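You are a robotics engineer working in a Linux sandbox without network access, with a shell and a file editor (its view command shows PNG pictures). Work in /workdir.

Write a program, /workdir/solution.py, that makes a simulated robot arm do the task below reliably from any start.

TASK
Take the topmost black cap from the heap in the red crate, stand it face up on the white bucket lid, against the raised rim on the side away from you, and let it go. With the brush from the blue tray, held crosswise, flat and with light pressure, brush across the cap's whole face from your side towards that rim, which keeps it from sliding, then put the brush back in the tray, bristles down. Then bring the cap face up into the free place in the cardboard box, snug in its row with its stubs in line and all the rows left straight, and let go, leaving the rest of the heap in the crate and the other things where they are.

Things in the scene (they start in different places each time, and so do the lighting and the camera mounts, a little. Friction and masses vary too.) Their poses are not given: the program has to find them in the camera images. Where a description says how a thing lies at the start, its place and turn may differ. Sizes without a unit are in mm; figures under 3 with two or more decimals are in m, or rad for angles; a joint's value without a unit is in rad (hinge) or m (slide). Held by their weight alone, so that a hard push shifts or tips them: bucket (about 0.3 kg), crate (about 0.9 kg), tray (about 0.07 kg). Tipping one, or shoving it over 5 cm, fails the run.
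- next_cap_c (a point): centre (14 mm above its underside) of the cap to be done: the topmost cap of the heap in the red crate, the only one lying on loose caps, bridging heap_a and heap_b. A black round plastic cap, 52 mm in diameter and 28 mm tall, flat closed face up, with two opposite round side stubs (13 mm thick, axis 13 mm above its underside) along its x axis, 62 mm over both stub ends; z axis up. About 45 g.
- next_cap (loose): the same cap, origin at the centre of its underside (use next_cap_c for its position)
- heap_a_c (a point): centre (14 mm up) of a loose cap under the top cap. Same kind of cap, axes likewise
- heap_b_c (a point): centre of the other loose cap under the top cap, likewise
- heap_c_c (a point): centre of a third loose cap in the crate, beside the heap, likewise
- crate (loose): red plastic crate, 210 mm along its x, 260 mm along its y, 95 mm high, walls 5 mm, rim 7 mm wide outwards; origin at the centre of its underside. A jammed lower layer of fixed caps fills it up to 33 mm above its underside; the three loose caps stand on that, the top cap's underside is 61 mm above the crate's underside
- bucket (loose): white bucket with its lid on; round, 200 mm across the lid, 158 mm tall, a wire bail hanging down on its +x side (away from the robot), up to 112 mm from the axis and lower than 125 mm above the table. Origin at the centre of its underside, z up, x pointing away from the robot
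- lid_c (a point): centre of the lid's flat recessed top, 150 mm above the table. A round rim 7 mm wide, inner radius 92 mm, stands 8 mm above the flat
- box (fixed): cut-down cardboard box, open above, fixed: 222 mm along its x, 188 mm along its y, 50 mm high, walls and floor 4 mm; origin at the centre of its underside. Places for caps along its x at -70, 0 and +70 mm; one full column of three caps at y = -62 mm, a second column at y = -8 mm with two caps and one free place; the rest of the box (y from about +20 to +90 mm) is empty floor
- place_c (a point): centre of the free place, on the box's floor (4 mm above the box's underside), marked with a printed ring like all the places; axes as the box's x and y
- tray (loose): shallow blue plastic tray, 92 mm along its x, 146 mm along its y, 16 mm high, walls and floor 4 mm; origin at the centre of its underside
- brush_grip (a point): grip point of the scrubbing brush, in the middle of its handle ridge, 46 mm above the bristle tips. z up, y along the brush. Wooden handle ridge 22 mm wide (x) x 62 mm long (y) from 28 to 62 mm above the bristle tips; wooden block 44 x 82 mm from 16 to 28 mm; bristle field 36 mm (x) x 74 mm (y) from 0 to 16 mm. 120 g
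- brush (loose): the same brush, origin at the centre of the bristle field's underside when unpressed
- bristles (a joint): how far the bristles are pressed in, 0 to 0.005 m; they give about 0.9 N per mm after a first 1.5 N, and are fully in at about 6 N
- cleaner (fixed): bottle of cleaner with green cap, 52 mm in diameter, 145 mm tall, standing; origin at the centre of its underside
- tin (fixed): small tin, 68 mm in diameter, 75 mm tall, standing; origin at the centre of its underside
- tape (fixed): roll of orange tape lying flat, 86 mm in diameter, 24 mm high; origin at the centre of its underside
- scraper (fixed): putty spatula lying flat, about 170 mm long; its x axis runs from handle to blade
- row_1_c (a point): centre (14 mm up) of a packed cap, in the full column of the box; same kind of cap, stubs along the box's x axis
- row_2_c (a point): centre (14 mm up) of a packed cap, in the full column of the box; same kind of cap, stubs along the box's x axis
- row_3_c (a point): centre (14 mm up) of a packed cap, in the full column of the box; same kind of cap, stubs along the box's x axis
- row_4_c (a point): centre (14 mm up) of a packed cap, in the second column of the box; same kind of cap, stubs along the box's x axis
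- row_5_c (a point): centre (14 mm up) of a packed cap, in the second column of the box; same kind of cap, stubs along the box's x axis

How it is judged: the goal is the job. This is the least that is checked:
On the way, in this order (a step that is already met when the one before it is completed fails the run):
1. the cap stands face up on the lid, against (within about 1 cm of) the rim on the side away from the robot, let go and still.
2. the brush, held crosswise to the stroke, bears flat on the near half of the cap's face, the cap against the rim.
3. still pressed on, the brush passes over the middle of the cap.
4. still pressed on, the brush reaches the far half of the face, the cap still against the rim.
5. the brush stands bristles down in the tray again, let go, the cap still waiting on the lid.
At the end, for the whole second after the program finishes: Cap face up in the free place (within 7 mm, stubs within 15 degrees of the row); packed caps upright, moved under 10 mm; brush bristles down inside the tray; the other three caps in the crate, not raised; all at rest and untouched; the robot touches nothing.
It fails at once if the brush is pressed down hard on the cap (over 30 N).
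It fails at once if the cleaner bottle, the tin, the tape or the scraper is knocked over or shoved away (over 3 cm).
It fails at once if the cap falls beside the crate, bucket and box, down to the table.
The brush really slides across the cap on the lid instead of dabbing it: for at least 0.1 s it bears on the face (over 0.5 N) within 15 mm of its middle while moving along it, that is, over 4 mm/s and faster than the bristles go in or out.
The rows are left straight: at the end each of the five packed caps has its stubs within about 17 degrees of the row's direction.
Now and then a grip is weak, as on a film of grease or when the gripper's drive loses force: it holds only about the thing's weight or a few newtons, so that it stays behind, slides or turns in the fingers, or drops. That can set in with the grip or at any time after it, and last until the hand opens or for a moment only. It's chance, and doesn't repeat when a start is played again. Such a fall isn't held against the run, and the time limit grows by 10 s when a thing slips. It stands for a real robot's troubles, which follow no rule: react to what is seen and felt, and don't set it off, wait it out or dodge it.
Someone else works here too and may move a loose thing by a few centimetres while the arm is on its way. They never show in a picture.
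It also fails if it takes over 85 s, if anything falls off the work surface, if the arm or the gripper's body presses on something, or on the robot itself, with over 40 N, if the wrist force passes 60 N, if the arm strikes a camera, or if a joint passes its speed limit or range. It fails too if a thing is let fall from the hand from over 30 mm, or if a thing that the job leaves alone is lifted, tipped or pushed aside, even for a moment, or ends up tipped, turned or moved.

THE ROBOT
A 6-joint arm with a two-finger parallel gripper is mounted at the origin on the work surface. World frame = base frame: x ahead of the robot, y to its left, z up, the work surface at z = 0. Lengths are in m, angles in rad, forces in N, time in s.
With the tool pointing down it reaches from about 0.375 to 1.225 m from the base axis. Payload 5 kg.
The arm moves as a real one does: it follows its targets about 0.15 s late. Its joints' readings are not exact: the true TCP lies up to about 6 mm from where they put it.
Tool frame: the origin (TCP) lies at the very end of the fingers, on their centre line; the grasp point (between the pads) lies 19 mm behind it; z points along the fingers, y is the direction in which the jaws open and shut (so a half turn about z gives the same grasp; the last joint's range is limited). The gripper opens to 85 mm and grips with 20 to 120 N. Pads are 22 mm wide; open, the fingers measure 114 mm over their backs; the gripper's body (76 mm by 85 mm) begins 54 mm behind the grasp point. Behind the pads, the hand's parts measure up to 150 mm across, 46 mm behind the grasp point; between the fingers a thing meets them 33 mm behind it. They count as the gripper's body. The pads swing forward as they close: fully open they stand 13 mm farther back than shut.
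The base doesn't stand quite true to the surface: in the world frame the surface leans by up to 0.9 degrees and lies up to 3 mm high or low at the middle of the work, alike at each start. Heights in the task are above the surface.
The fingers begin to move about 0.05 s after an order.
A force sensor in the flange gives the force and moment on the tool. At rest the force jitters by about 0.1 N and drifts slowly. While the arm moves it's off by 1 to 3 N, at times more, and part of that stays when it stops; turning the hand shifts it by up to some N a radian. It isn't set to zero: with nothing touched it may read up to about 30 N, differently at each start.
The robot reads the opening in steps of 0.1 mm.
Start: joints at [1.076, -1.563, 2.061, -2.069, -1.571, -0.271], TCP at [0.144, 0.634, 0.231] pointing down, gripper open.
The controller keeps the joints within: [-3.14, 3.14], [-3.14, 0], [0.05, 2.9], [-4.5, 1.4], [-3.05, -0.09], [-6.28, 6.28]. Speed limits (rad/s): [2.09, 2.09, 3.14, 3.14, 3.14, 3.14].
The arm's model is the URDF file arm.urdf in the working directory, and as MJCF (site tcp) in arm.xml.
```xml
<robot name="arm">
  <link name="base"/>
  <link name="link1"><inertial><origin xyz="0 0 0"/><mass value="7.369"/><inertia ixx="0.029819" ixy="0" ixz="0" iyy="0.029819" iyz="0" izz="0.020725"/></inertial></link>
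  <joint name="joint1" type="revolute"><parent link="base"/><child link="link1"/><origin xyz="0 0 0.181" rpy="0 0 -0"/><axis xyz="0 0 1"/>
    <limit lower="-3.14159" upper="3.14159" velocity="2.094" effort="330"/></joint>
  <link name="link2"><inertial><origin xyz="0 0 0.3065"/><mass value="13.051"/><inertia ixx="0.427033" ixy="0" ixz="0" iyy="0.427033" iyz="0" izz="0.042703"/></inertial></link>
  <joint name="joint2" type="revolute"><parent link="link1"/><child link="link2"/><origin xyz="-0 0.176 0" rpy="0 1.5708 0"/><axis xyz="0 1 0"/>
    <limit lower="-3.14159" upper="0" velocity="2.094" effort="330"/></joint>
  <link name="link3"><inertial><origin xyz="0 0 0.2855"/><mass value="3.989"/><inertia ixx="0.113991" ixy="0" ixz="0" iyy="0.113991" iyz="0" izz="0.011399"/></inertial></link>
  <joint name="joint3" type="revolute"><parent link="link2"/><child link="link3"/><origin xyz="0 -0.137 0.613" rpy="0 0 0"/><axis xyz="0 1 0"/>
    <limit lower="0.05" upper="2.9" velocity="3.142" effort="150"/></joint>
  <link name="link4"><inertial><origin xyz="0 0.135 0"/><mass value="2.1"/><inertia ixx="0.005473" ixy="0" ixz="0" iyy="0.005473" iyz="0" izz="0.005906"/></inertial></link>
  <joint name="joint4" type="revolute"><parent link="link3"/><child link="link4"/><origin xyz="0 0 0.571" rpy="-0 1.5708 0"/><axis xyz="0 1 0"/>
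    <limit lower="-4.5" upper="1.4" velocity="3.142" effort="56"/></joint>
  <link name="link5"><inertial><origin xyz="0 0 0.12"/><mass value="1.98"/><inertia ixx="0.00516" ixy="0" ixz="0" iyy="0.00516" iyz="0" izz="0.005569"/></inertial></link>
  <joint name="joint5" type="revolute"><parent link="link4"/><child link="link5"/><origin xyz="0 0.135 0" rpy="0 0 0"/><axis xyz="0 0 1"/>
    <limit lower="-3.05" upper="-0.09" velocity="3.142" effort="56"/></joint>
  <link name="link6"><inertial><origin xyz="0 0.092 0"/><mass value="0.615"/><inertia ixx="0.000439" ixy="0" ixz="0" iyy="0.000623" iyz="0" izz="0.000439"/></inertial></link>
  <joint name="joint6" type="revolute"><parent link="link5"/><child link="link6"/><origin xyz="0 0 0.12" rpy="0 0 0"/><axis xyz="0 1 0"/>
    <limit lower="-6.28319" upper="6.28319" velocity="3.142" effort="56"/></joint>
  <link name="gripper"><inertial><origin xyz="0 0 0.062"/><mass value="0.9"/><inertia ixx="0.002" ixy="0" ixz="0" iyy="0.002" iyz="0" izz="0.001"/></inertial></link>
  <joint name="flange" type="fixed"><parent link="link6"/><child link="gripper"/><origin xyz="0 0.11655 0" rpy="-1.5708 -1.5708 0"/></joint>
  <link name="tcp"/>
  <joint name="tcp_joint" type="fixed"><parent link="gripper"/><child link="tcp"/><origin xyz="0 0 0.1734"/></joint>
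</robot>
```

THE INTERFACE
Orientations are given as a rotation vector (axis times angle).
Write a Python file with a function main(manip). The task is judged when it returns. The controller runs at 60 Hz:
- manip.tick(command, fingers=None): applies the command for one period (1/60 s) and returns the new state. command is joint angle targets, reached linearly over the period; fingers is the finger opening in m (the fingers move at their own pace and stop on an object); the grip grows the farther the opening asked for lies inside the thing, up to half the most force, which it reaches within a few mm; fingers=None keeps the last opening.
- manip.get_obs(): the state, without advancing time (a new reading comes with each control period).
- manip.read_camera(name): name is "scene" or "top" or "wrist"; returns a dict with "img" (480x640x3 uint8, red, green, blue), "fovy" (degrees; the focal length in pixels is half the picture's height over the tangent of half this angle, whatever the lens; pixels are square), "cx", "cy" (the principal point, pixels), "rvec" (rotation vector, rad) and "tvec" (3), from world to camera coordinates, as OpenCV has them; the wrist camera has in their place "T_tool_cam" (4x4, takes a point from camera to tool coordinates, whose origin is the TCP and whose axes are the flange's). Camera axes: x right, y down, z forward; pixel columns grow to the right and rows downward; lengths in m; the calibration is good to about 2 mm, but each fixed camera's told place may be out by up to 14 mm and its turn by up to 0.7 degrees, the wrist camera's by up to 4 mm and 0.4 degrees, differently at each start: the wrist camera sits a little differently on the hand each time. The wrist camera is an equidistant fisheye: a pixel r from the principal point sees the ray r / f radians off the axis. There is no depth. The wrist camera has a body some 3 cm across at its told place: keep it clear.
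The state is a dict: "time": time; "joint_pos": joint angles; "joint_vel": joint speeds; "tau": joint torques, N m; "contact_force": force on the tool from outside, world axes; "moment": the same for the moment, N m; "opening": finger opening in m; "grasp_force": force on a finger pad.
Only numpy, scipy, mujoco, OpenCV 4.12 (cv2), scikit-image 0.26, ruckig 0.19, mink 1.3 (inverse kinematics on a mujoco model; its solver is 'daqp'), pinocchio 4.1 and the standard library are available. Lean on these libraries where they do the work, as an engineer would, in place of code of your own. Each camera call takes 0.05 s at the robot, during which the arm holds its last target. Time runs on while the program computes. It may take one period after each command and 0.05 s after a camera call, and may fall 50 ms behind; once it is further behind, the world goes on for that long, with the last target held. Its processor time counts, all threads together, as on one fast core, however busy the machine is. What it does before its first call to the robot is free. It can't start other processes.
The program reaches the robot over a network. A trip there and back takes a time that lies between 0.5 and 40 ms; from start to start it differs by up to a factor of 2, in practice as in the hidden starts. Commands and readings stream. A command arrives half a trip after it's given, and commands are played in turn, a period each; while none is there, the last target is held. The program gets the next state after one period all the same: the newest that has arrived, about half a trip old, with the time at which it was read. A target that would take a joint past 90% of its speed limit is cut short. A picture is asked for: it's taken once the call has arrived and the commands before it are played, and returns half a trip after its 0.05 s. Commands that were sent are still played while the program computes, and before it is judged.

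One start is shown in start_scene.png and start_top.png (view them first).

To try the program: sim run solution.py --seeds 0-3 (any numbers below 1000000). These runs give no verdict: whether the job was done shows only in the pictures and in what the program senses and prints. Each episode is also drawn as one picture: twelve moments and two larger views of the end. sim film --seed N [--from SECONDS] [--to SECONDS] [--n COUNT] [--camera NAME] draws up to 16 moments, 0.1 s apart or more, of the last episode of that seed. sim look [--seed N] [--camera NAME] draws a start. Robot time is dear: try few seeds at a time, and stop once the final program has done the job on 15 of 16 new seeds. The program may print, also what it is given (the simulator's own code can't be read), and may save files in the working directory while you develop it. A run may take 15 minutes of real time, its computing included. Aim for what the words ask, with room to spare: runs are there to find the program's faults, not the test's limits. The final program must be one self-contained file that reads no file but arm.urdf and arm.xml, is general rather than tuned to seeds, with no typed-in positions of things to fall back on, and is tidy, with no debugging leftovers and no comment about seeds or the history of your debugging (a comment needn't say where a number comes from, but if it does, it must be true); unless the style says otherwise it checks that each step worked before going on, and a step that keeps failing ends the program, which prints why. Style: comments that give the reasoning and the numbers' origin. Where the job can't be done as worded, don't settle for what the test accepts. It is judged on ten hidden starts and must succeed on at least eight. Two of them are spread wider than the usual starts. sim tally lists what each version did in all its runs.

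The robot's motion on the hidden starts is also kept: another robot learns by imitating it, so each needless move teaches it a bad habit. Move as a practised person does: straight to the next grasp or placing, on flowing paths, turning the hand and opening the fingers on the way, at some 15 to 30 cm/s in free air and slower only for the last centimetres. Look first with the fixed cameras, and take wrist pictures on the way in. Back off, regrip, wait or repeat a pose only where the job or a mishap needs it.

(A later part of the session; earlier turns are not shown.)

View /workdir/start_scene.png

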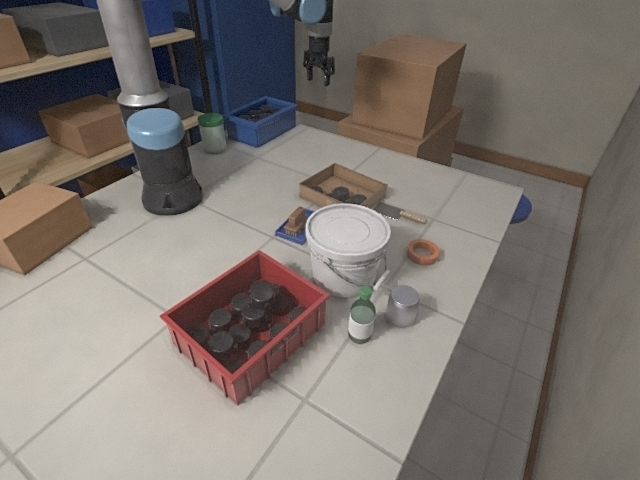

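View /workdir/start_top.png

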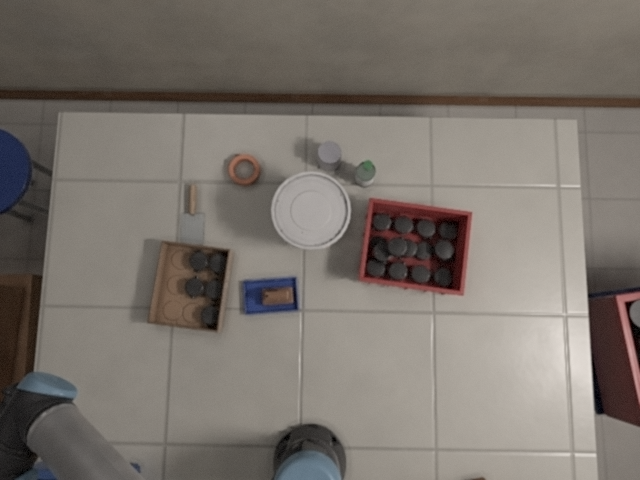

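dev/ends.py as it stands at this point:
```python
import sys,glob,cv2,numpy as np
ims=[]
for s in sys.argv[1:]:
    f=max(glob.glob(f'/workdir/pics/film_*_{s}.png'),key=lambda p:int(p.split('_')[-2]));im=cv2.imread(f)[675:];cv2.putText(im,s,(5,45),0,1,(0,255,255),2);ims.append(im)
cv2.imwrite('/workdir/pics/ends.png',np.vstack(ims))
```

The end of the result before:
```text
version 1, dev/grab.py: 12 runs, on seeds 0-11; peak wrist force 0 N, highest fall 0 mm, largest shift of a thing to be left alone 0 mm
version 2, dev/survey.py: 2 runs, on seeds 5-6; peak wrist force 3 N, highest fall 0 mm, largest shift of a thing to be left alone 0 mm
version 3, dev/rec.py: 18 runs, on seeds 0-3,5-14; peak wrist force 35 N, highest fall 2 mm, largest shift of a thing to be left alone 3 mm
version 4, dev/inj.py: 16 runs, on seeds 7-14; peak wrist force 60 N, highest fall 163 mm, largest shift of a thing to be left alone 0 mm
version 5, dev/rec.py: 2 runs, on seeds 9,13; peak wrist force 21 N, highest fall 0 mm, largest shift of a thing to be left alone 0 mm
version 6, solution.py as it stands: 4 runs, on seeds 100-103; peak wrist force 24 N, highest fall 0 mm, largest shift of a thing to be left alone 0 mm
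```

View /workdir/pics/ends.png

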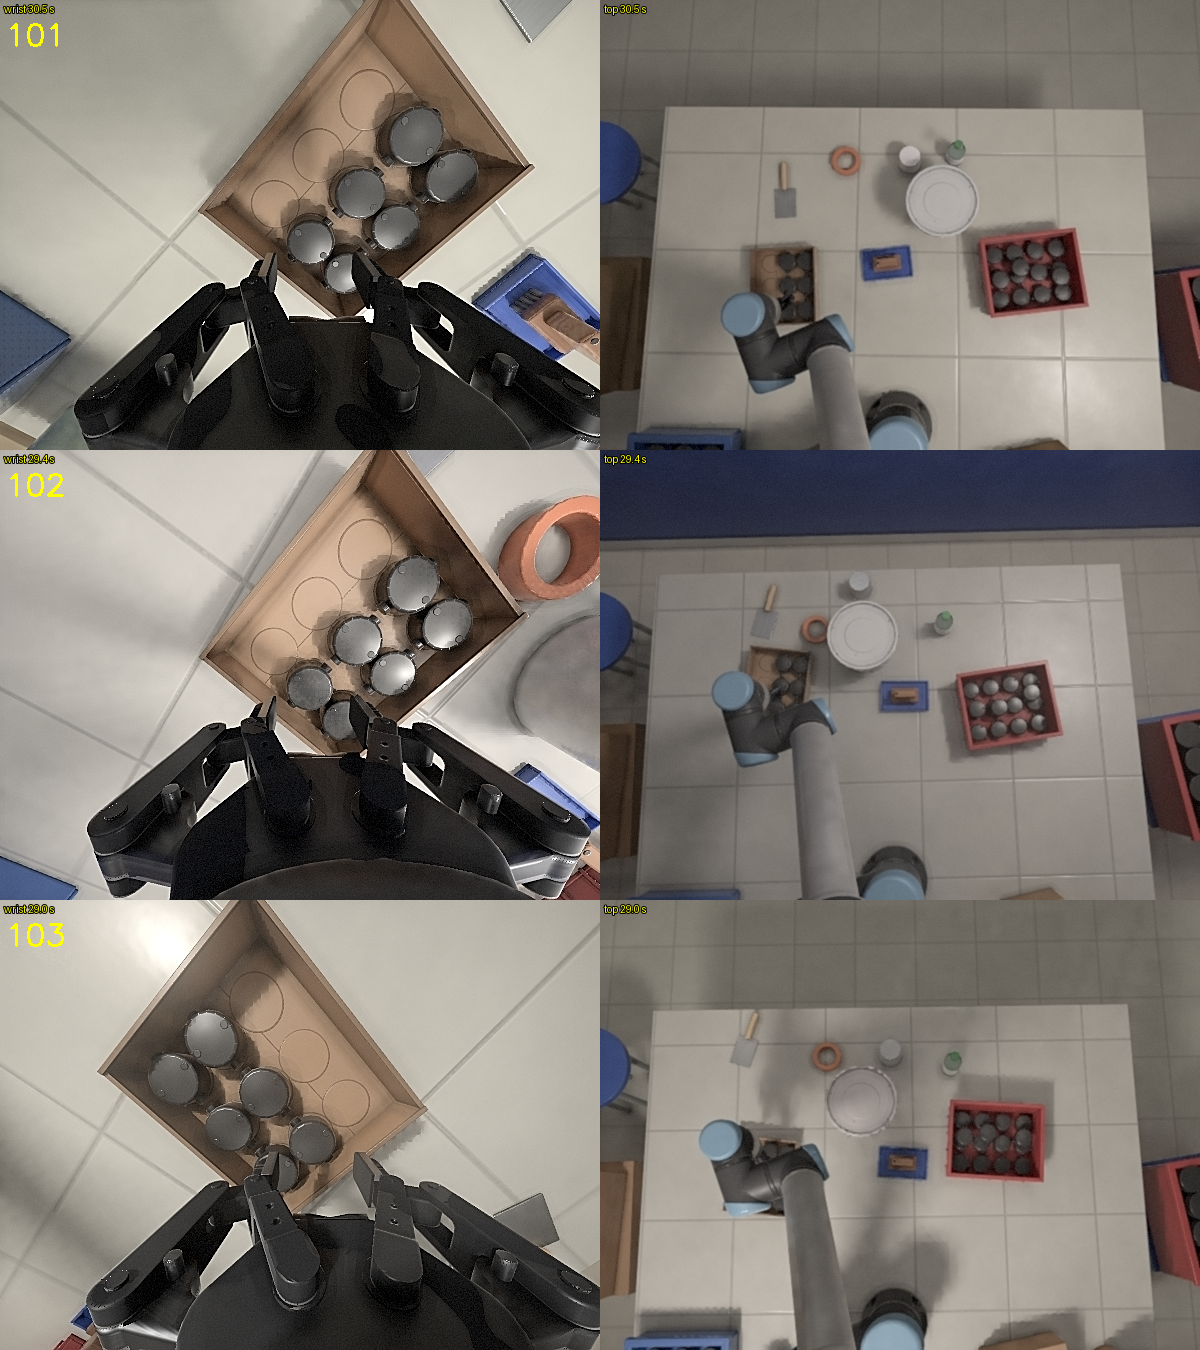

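```bash
cd /workdir && sim run solution.py --seeds 104-107 2>&1 | tee -a dev/final.log | grep -v drawn; python3 dev/ends.py 104 105 106 107
```

View /workdir/pics/ends.png

```text
seed 104: ran (29.88 s)
  peaks (forces smoothed over 0.04 s; joint_speed as a share of its limit): {'wrist_N': 18.27, 'joint_speed': 0.48}
  printed:
    stand_cap: done
    brush_cap: done
    return_brush: done
    pack_cap: done
seed 105: ran (31.36 s)
  peaks (forces smoothed over 0.04 s; joint_speed as a share of its limit): {'wrist_N': 13.73, 'joint_speed': 0.32}; upsets: ['bucket was moved 29 mm at 7.3 s']
  printed:
    stand_cap: done
    brush_cap: done
    return_brush: done
    pack_cap: done
seed 106: ran (29.78 s)
  peaks (forces smoothed over 0.04 s; joint_speed as a share of its limit): {'wrist_N': 21.94, 'joint_speed': 0.42}
  printed:
    stand_cap: done
    brush_cap: done
    return_brush: done
    pack_cap: done
seed 107: ran (29.31 s)
  peaks (forces smoothed over 0.04 s; joint_speed as a share of its limit): {'wrist_N': 18.69, 'joint_speed': 0.54}
  printed:
    stand_cap: done
    brush_cap: done
    return_brush: done
    pack_cap: done
4 run
```

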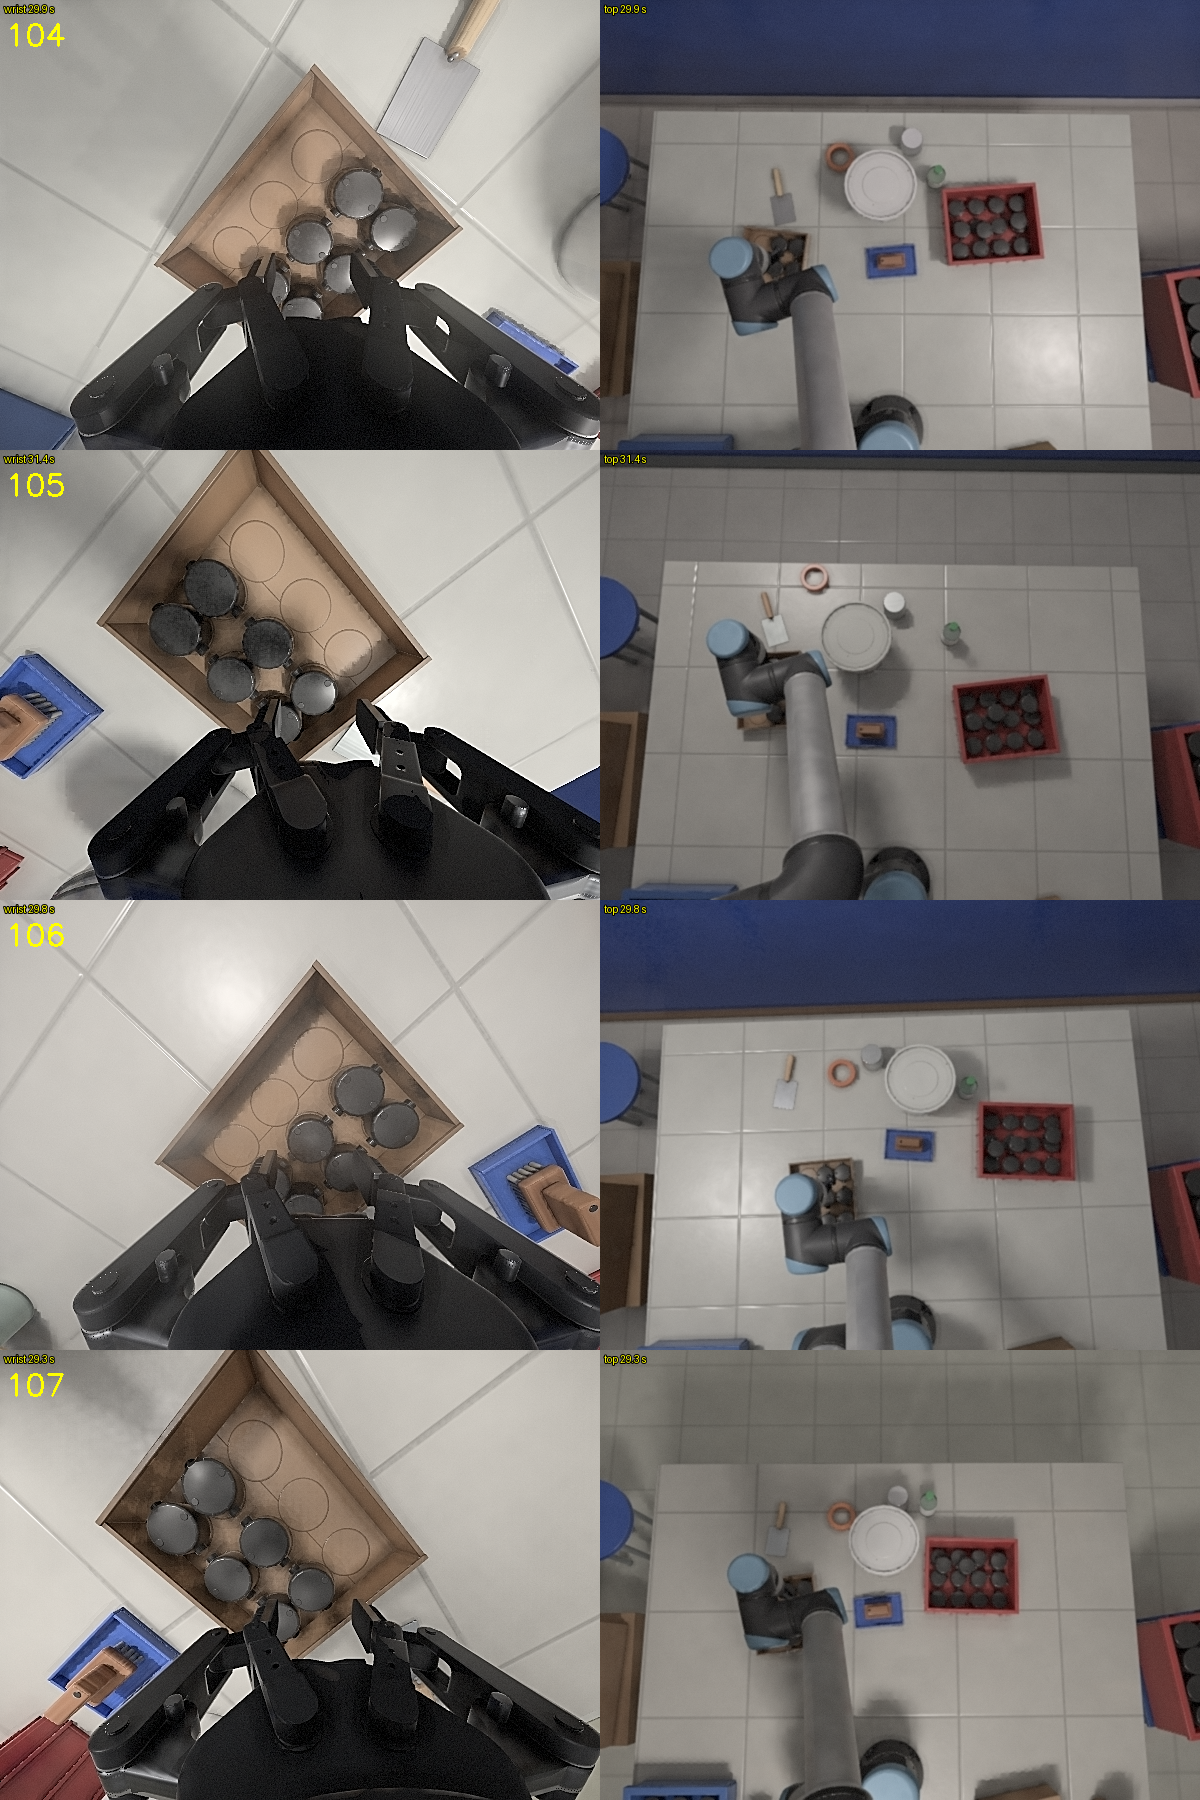

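```bash
cd /workdir && sim run solution.py --seeds 108-111 2>&1 | tee -a dev/final.log | grep -v drawn; python3 dev/ends.py 108 109 110 111; sim film --seed 107 --from 14 --to 17 --n 12 --camera wrist
```

View /workdir/pics/ends.png

```text
seed 108: ran (30.96 s)
  peaks (forces smoothed over 0.04 s; joint_speed as a share of its limit): {'wrist_N': 18.13, 'joint_speed': 0.54}; upsets: ['bucket was moved 27 mm at 2.9 s']
  printed:
    stand_cap: done
    brush_cap: done
    return_brush: done
    pack_cap: done
seed 109: ran (36.51 s, 0.11 s of it while the program computed)
  peaks (forces smoothed over 0.04 s; joint_speed as a share of its limit): {'wrist_N': 18.11, 'joint_speed': 0.46}
  printed:
    stand_cap: done
    brush_cap: done
    return_brush: done
    pack_cap: it slipped out of the fingers
    pack_cap: it slipped out of the fingers
    pack_cap: done
seed 110: ran (30.56 s)
  peaks (forces smoothed over 0.04 s; joint_speed as a share of its limit): {'wrist_N': 18.93, 'joint_speed': 0.41}
  printed:
    stand_cap: done
    brush_cap: done
    return_brush: done
    pack_cap: done
seed 111: ran (27.73 s)
  peaks (forces smoothed over 0.04 s; joint_speed as a share of its limit): {'wrist_N': 15.56, 'joint_speed': 0.34}
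  printed:
    stand_cap: done
    brush_cap: done
    return_brush: done
    pack_cap: done
4 run
picture: /workdir/pics/part_1_107.png
```

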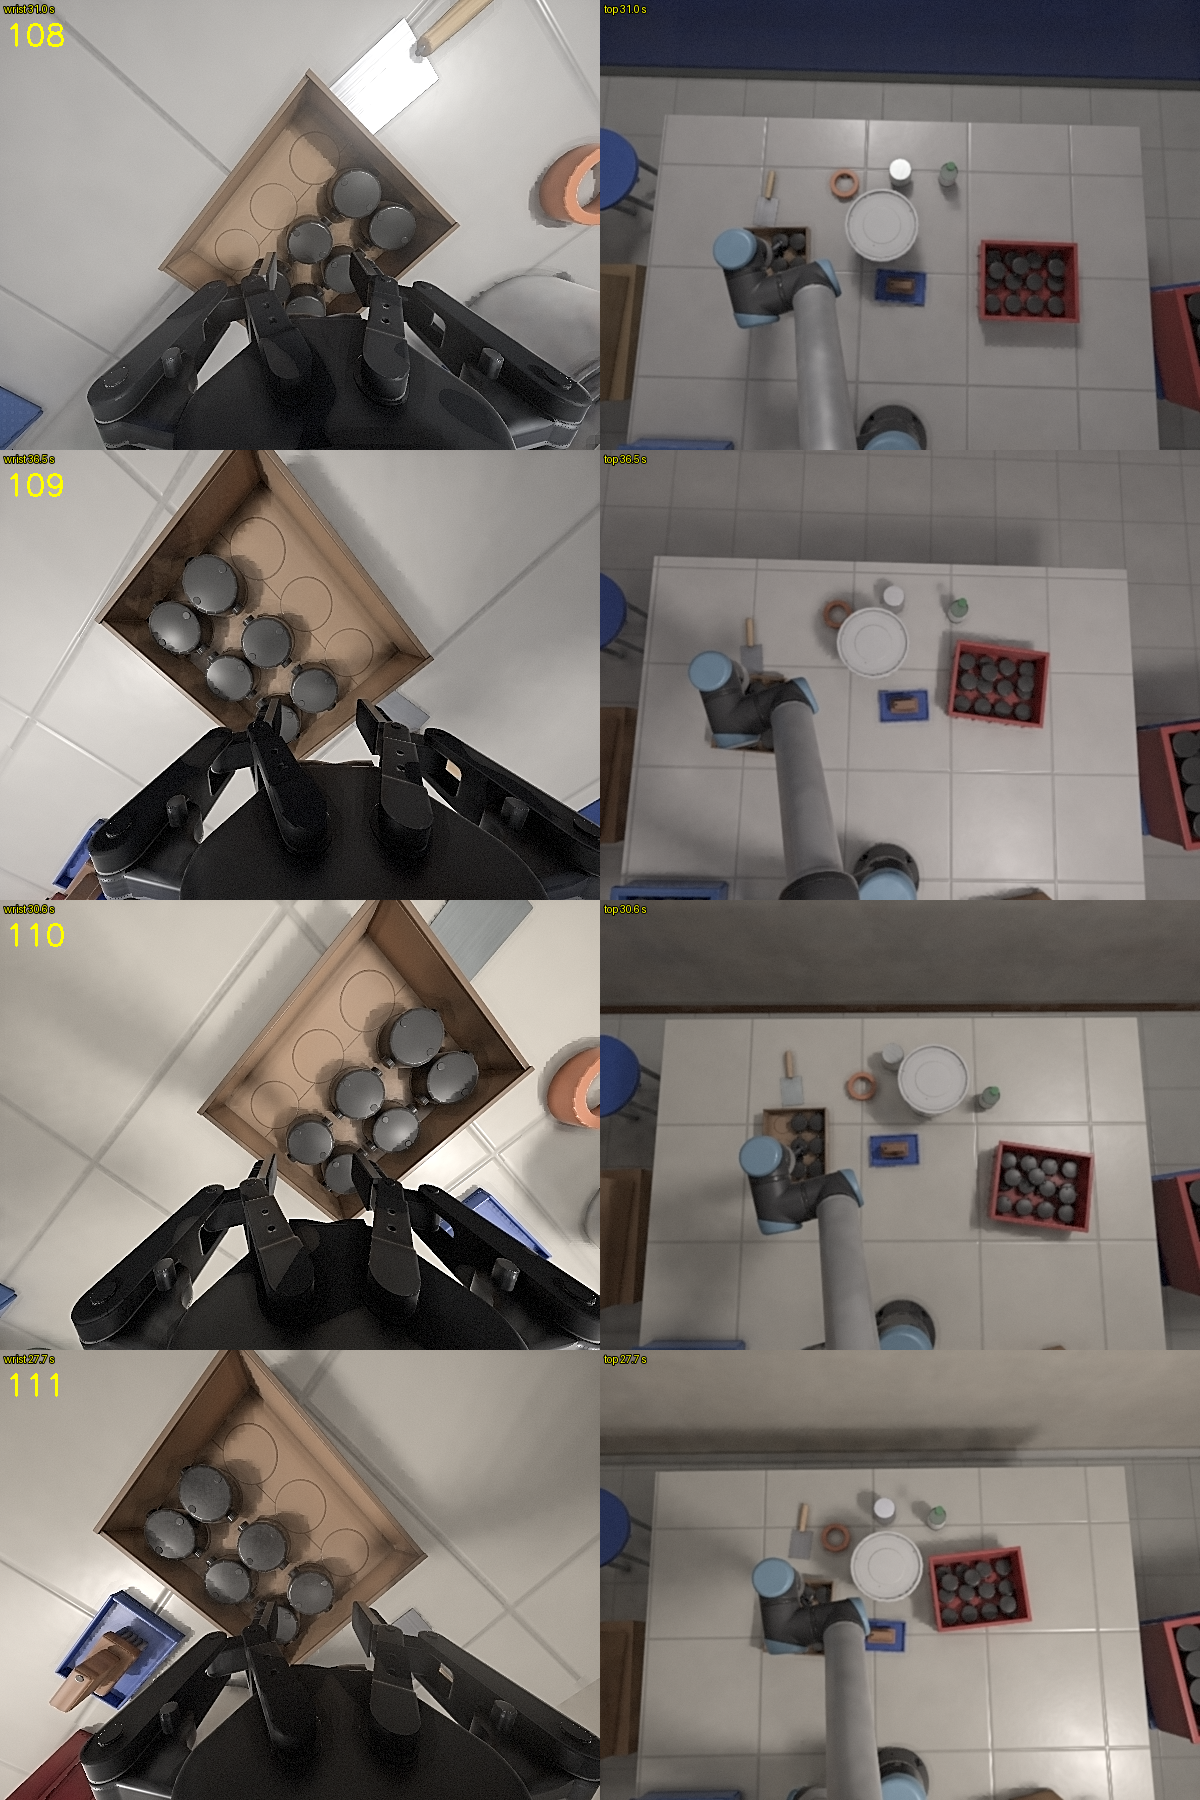

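```bash
cd /workdir && cmp solution.py dev/v5.py && grep -c '^seed .*ran' dev/final.log; sim film --seed 109 --from 23 --to 31 --n 16 --camera wrist; sim run solution.py --seeds 112-115 2>&1 | tee -a dev/final.log | grep -v drawn; python3 dev/ends.py 112 113 114 115; ls pics/part_*
```

View /workdir/pics/part_1_107.png

```text
12
picture: /workdir/pics/part_2_109.png
seed 112: ran (30.71 s, 0.16 s of it while the program computed)
  peaks (forces smoothed over 0.04 s; joint_speed as a share of its limit): {'wrist_N': 19.86, 'joint_speed': 0.4}
  printed:
    stand_cap: done
    brush_cap: done
    return_brush: done
    pack_cap: done
seed 113: ran (34.17 s, 0.11 s of it while the program computed)
  peaks (forces smoothed over 0.04 s; joint_speed as a share of its limit): {'wrist_N': 13.08, 'joint_speed': 0.52}
  printed:
    stand_cap: it slipped out of the fingers
    stand_cap: done
    brush_cap: done
    return_brush: done
    pack_cap: done
seed 114: ran (30.83 s)
  peaks (forces smoothed over 0.04 s; joint_speed as a share of its limit): {'wrist_N': 20.15, 'joint_speed': 0.44}
  printed:
    stand_cap: done
    brush_cap: done
    return_brush: done
    pack_cap: done
seed 115: ran (30.42 s)
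  peaks (forces smoothed over 0.04 s; joint_speed as a share of its limit): {'wrist_N': 19.53, 'joint_speed': 0.4}
  printed:
    stand_cap: done
    brush_cap: done
    return_brush: done
    pack_cap: done
4 run
pics/part_0_13.png
pics/part_1_107.png
pics/part_2_109.png
```

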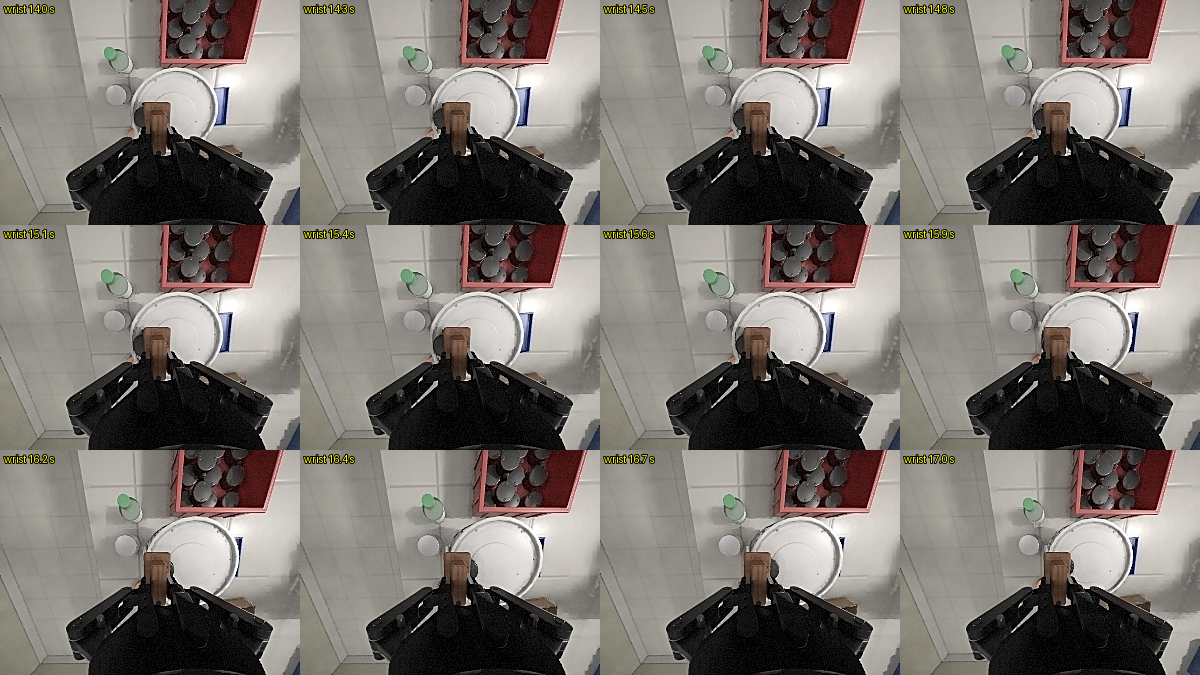

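View /workdir/pics/ends.png

View /workdir/pics/part_2_109.png

```bash
cd /workdir && sim tally; grep -c upsets dev/final.log; grep -n -i -E 'seed|debug|open\(.*["'"'"']|pickle' solution.py; grep -n 'print(' solution.py; wc -l solution.py
```

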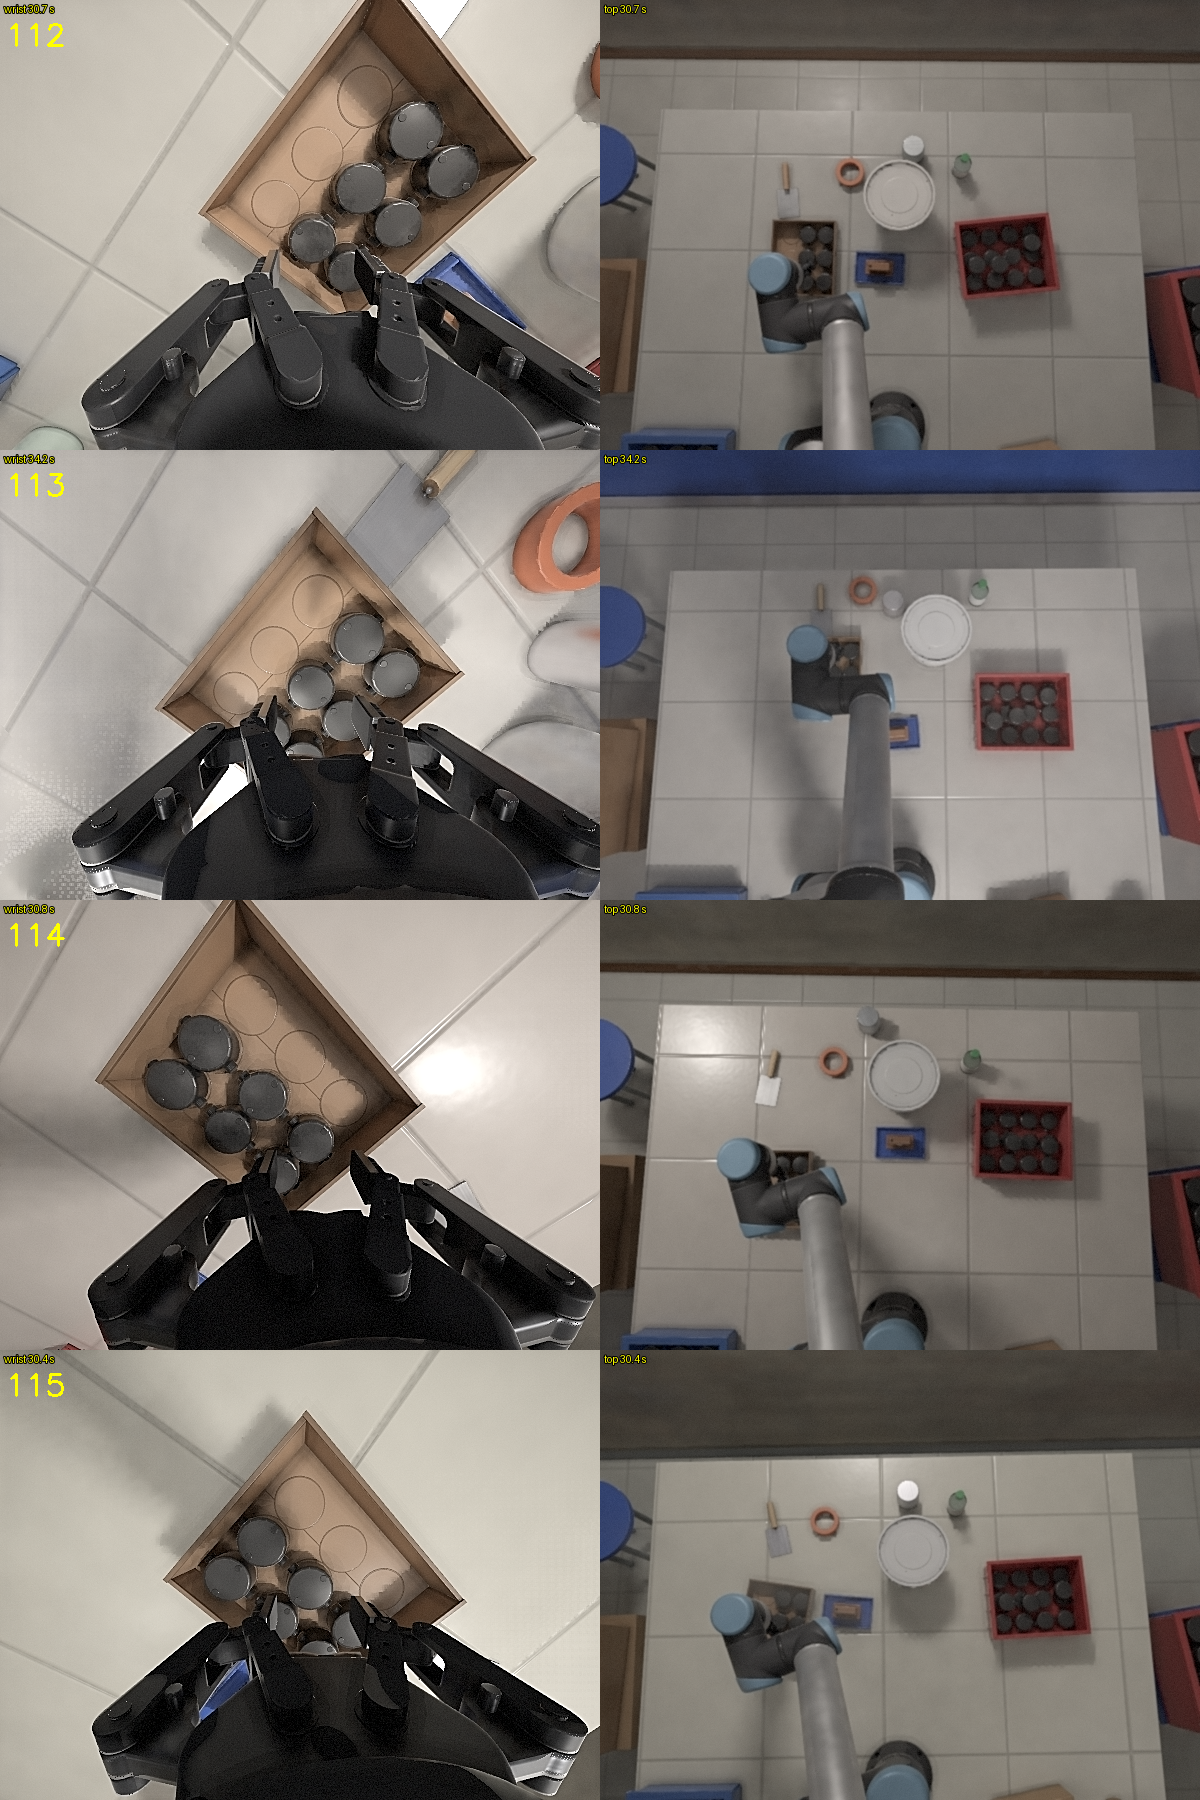

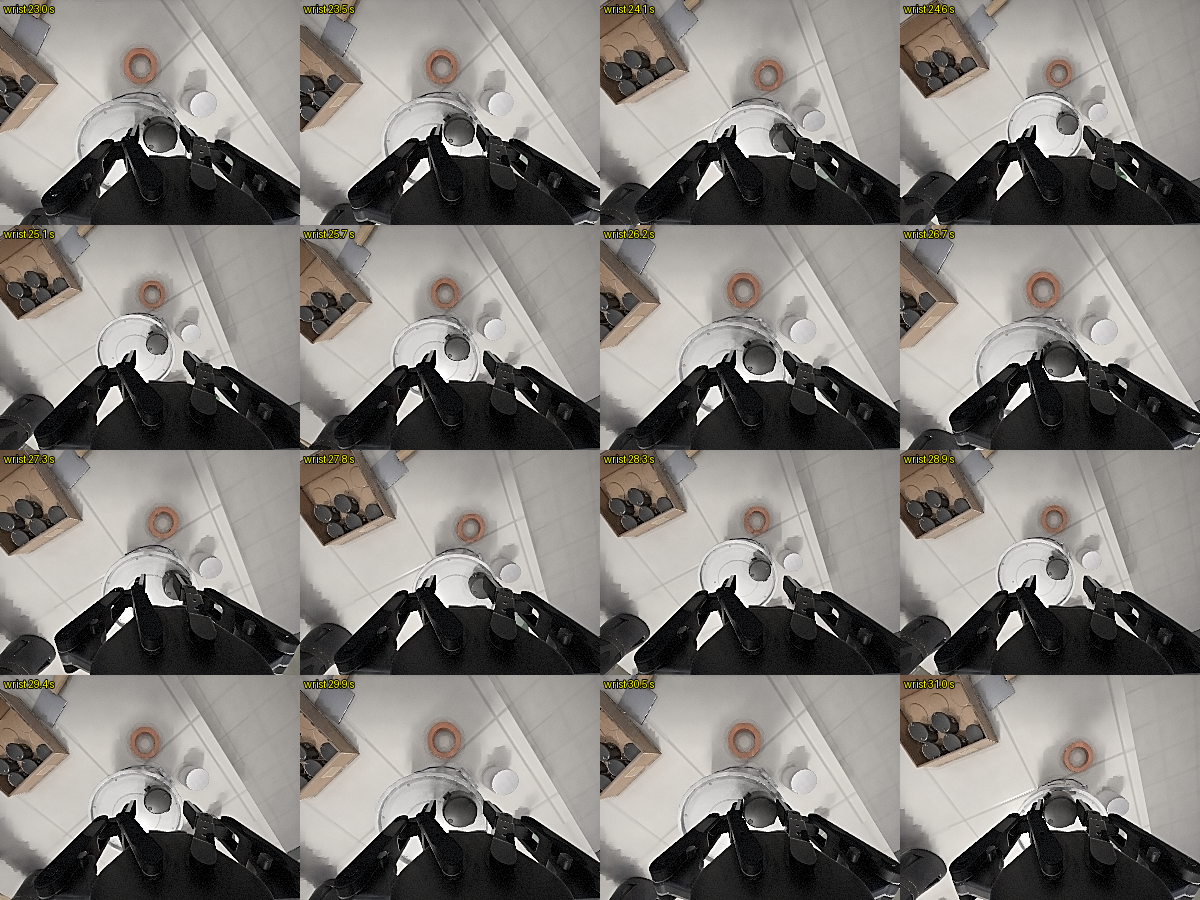

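```text
version 1, dev/grab.py: 12 runs, on seeds 0-11; peak wrist force 0 N, highest fall 0 mm, largest shift of a thing to be left alone 0 mm
version 2, dev/survey.py: 2 runs, on seeds 5-6; peak wrist force 3 N, highest fall 0 mm, largest shift of a thing to be left alone 0 mm
version 3, dev/rec.py: 18 runs, on seeds 0-3,5-14; peak wrist force 35 N, highest fall 2 mm, largest shift of a thing to be left alone 3 mm
version 4, dev/inj.py: 16 runs, on seeds 7-14; peak wrist force 60 N, highest fall 163 mm, largest shift of a thing to be left alone 0 mm
version 5, dev/rec.py: 2 runs, on seeds 9,13; peak wrist force 21 N, highest fall 0 mm, largest shift of a thing to be left alone 0 mm
version 6, solution.py as it stands: 16 runs, on seeds 100-115; peak wrist force 24 N, highest fall 0 mm, largest shift of a thing to be left alone 0 mm
4
826:                print(f"the {self.holding.name} has shifted in the fingers")
1174:                print(f"{step.__name__}: done")
1176:                print(f"{step.__name__}: {mishap}")
1190:        print("stopped:", reason)
1190 solution.py
```

```bash
cd /workdir && python3 - <<'P'
import re
t=open('dev/all.log').read()
for b in re.split(r'(?m)^(?=seed \d+:)',t):
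    m=re.match(r'seed (\d+): (.*)',b)
    if m: print(m[1],'INJ' if 'INJECT' in b else '   ',m[2][:45].ljust(45),'|',(re.findall(r'stopped:.*|\w*Error.*',b) or re.findall(r'pack.*',b) or ['?'])[-1][:80])
P
cmp solution.py dev/v5.py && echo unchanged
```

```text
5     ran (31.68 s)                                 | packed [-71.6  -2.7  12.2 134.7] 0.75
6     ran (32.82 s)                                 | packed [-68.9  -4.4   2.7  77. ] 0.82
0     ran (26.28 s)                                 | stopped: the goal is not where it should be
1     ran (30.95 s)                                 | packed [58.9, -10.9, 12.1, -17.5] 0.87
2     ran (30.17 s)                                 | packed [-0.8, -8.5, 2.6, 179.0] 0.85
3     ran (29.53 s, 0.05 s of it while the program  | packed [70.6, -7.9, 1.7, -0.8] 0.88
0     ran (29.92 s)                                 | packed [-0.5, 0.9, 3.8, 178.9]
1     ran (37.13 s, 0.05 s of it while the program  | packed [-1.8, 1.4, 3.9, -179.7]
2     ran (29.52 s)                                 | stopped: return_brush failed 4 times
3     ran (27.02 s, 0.05 s of it while the program  | stopped: return_brush failed 4 times
7     ran (30.05 s)                                 | packed [-0.1, 1.7, 3.2, 177.4]
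8     ran (33.47 s)                                 | packed [-0.8, 0.8, 3.6, -1.0]
9     ran (31.3 s)                                  | packed [-1.3, 0.4, 3.2, -1.1]
10     ran (30.64 s)                                 | packed [-0.7, -0.2, 3.0, 0.8]
11     ran (30.47 s, 0.05 s of it while the program  | packed [1.3, 0.9, 1.3, -1.3]
12     ran (30.59 s)                                 | packed [-0.9, -0.4, 2.9, -1.6]
13     ran (38.9 s)                                  | stopped: pack_cap failed 4 times
14     ran (29.02 s)                                 | packed [-0.8, -0.3, 3.6, -1.5]
10 INJ ran (34.33 s, 0.13 s of it while the program  | packed [0.5, 0.1, 3.7, 3.0]
11 INJ ran (34.84 s)                                 | packed [0.9, 0.2, 1.3, 2.9]
12 INJ ran (34.3 s, 0.12 s of it while the program c | packed [0.5, 0.9, 3.4, -177.0]
13 INJ stopped at 33.12 s: the force at the wrist pa | pack_cap: the goal is not where it should be
7 INJ ran (25.02 s, 0.57 s of it while the program  | stopped: the brush does not stand upright anywhere near where it was lost
9 INJ ran (11.7 s)                                  | stopped: the brush lies where the fingers have no room
13 INJ ran (10.57 s)                                 | stopped: the brush lies where the fingers have no room
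14 INJ ran (34.54 s, 0.15 s of it while the program  | pack_cap: done
9     ran (31.26 s, 0.12 s of it while the program  | pack_cap: done
13     ran (30.34 s, 0.12 s of it while the program  | pack_cap: done
8 INJ ran (31.32 s, 0.05 s of it while the program  | pack_cap: done
9 INJ ran (24.57 s, 0.21 s of it while the program  | stopped: the brush lies where the fingers have no room
13 INJ ran (33.93 s, 0.37 s of it while the program  | stopped: the cap lies where the fingers have no room
9 INJ ran (25.06 s, 0.23 s of it while the program  | stopped: the goal is out of the arm's reach
11 INJ ran (42.48 s, 0.49 s of it while the program  | stopped: the cap does not stand upright anywhere near where it was lost
9 INJ ran (39.15 s, 1.26 s of it while the program  | stopped: return_brush failed 4 times
12 INJ ran (37.8 s, 0.35 s of it while the program c | pack_cap: done
9 INJ ran (35.43 s, 0.28 s of it while the program  | pack_cap: done
unchanged
```

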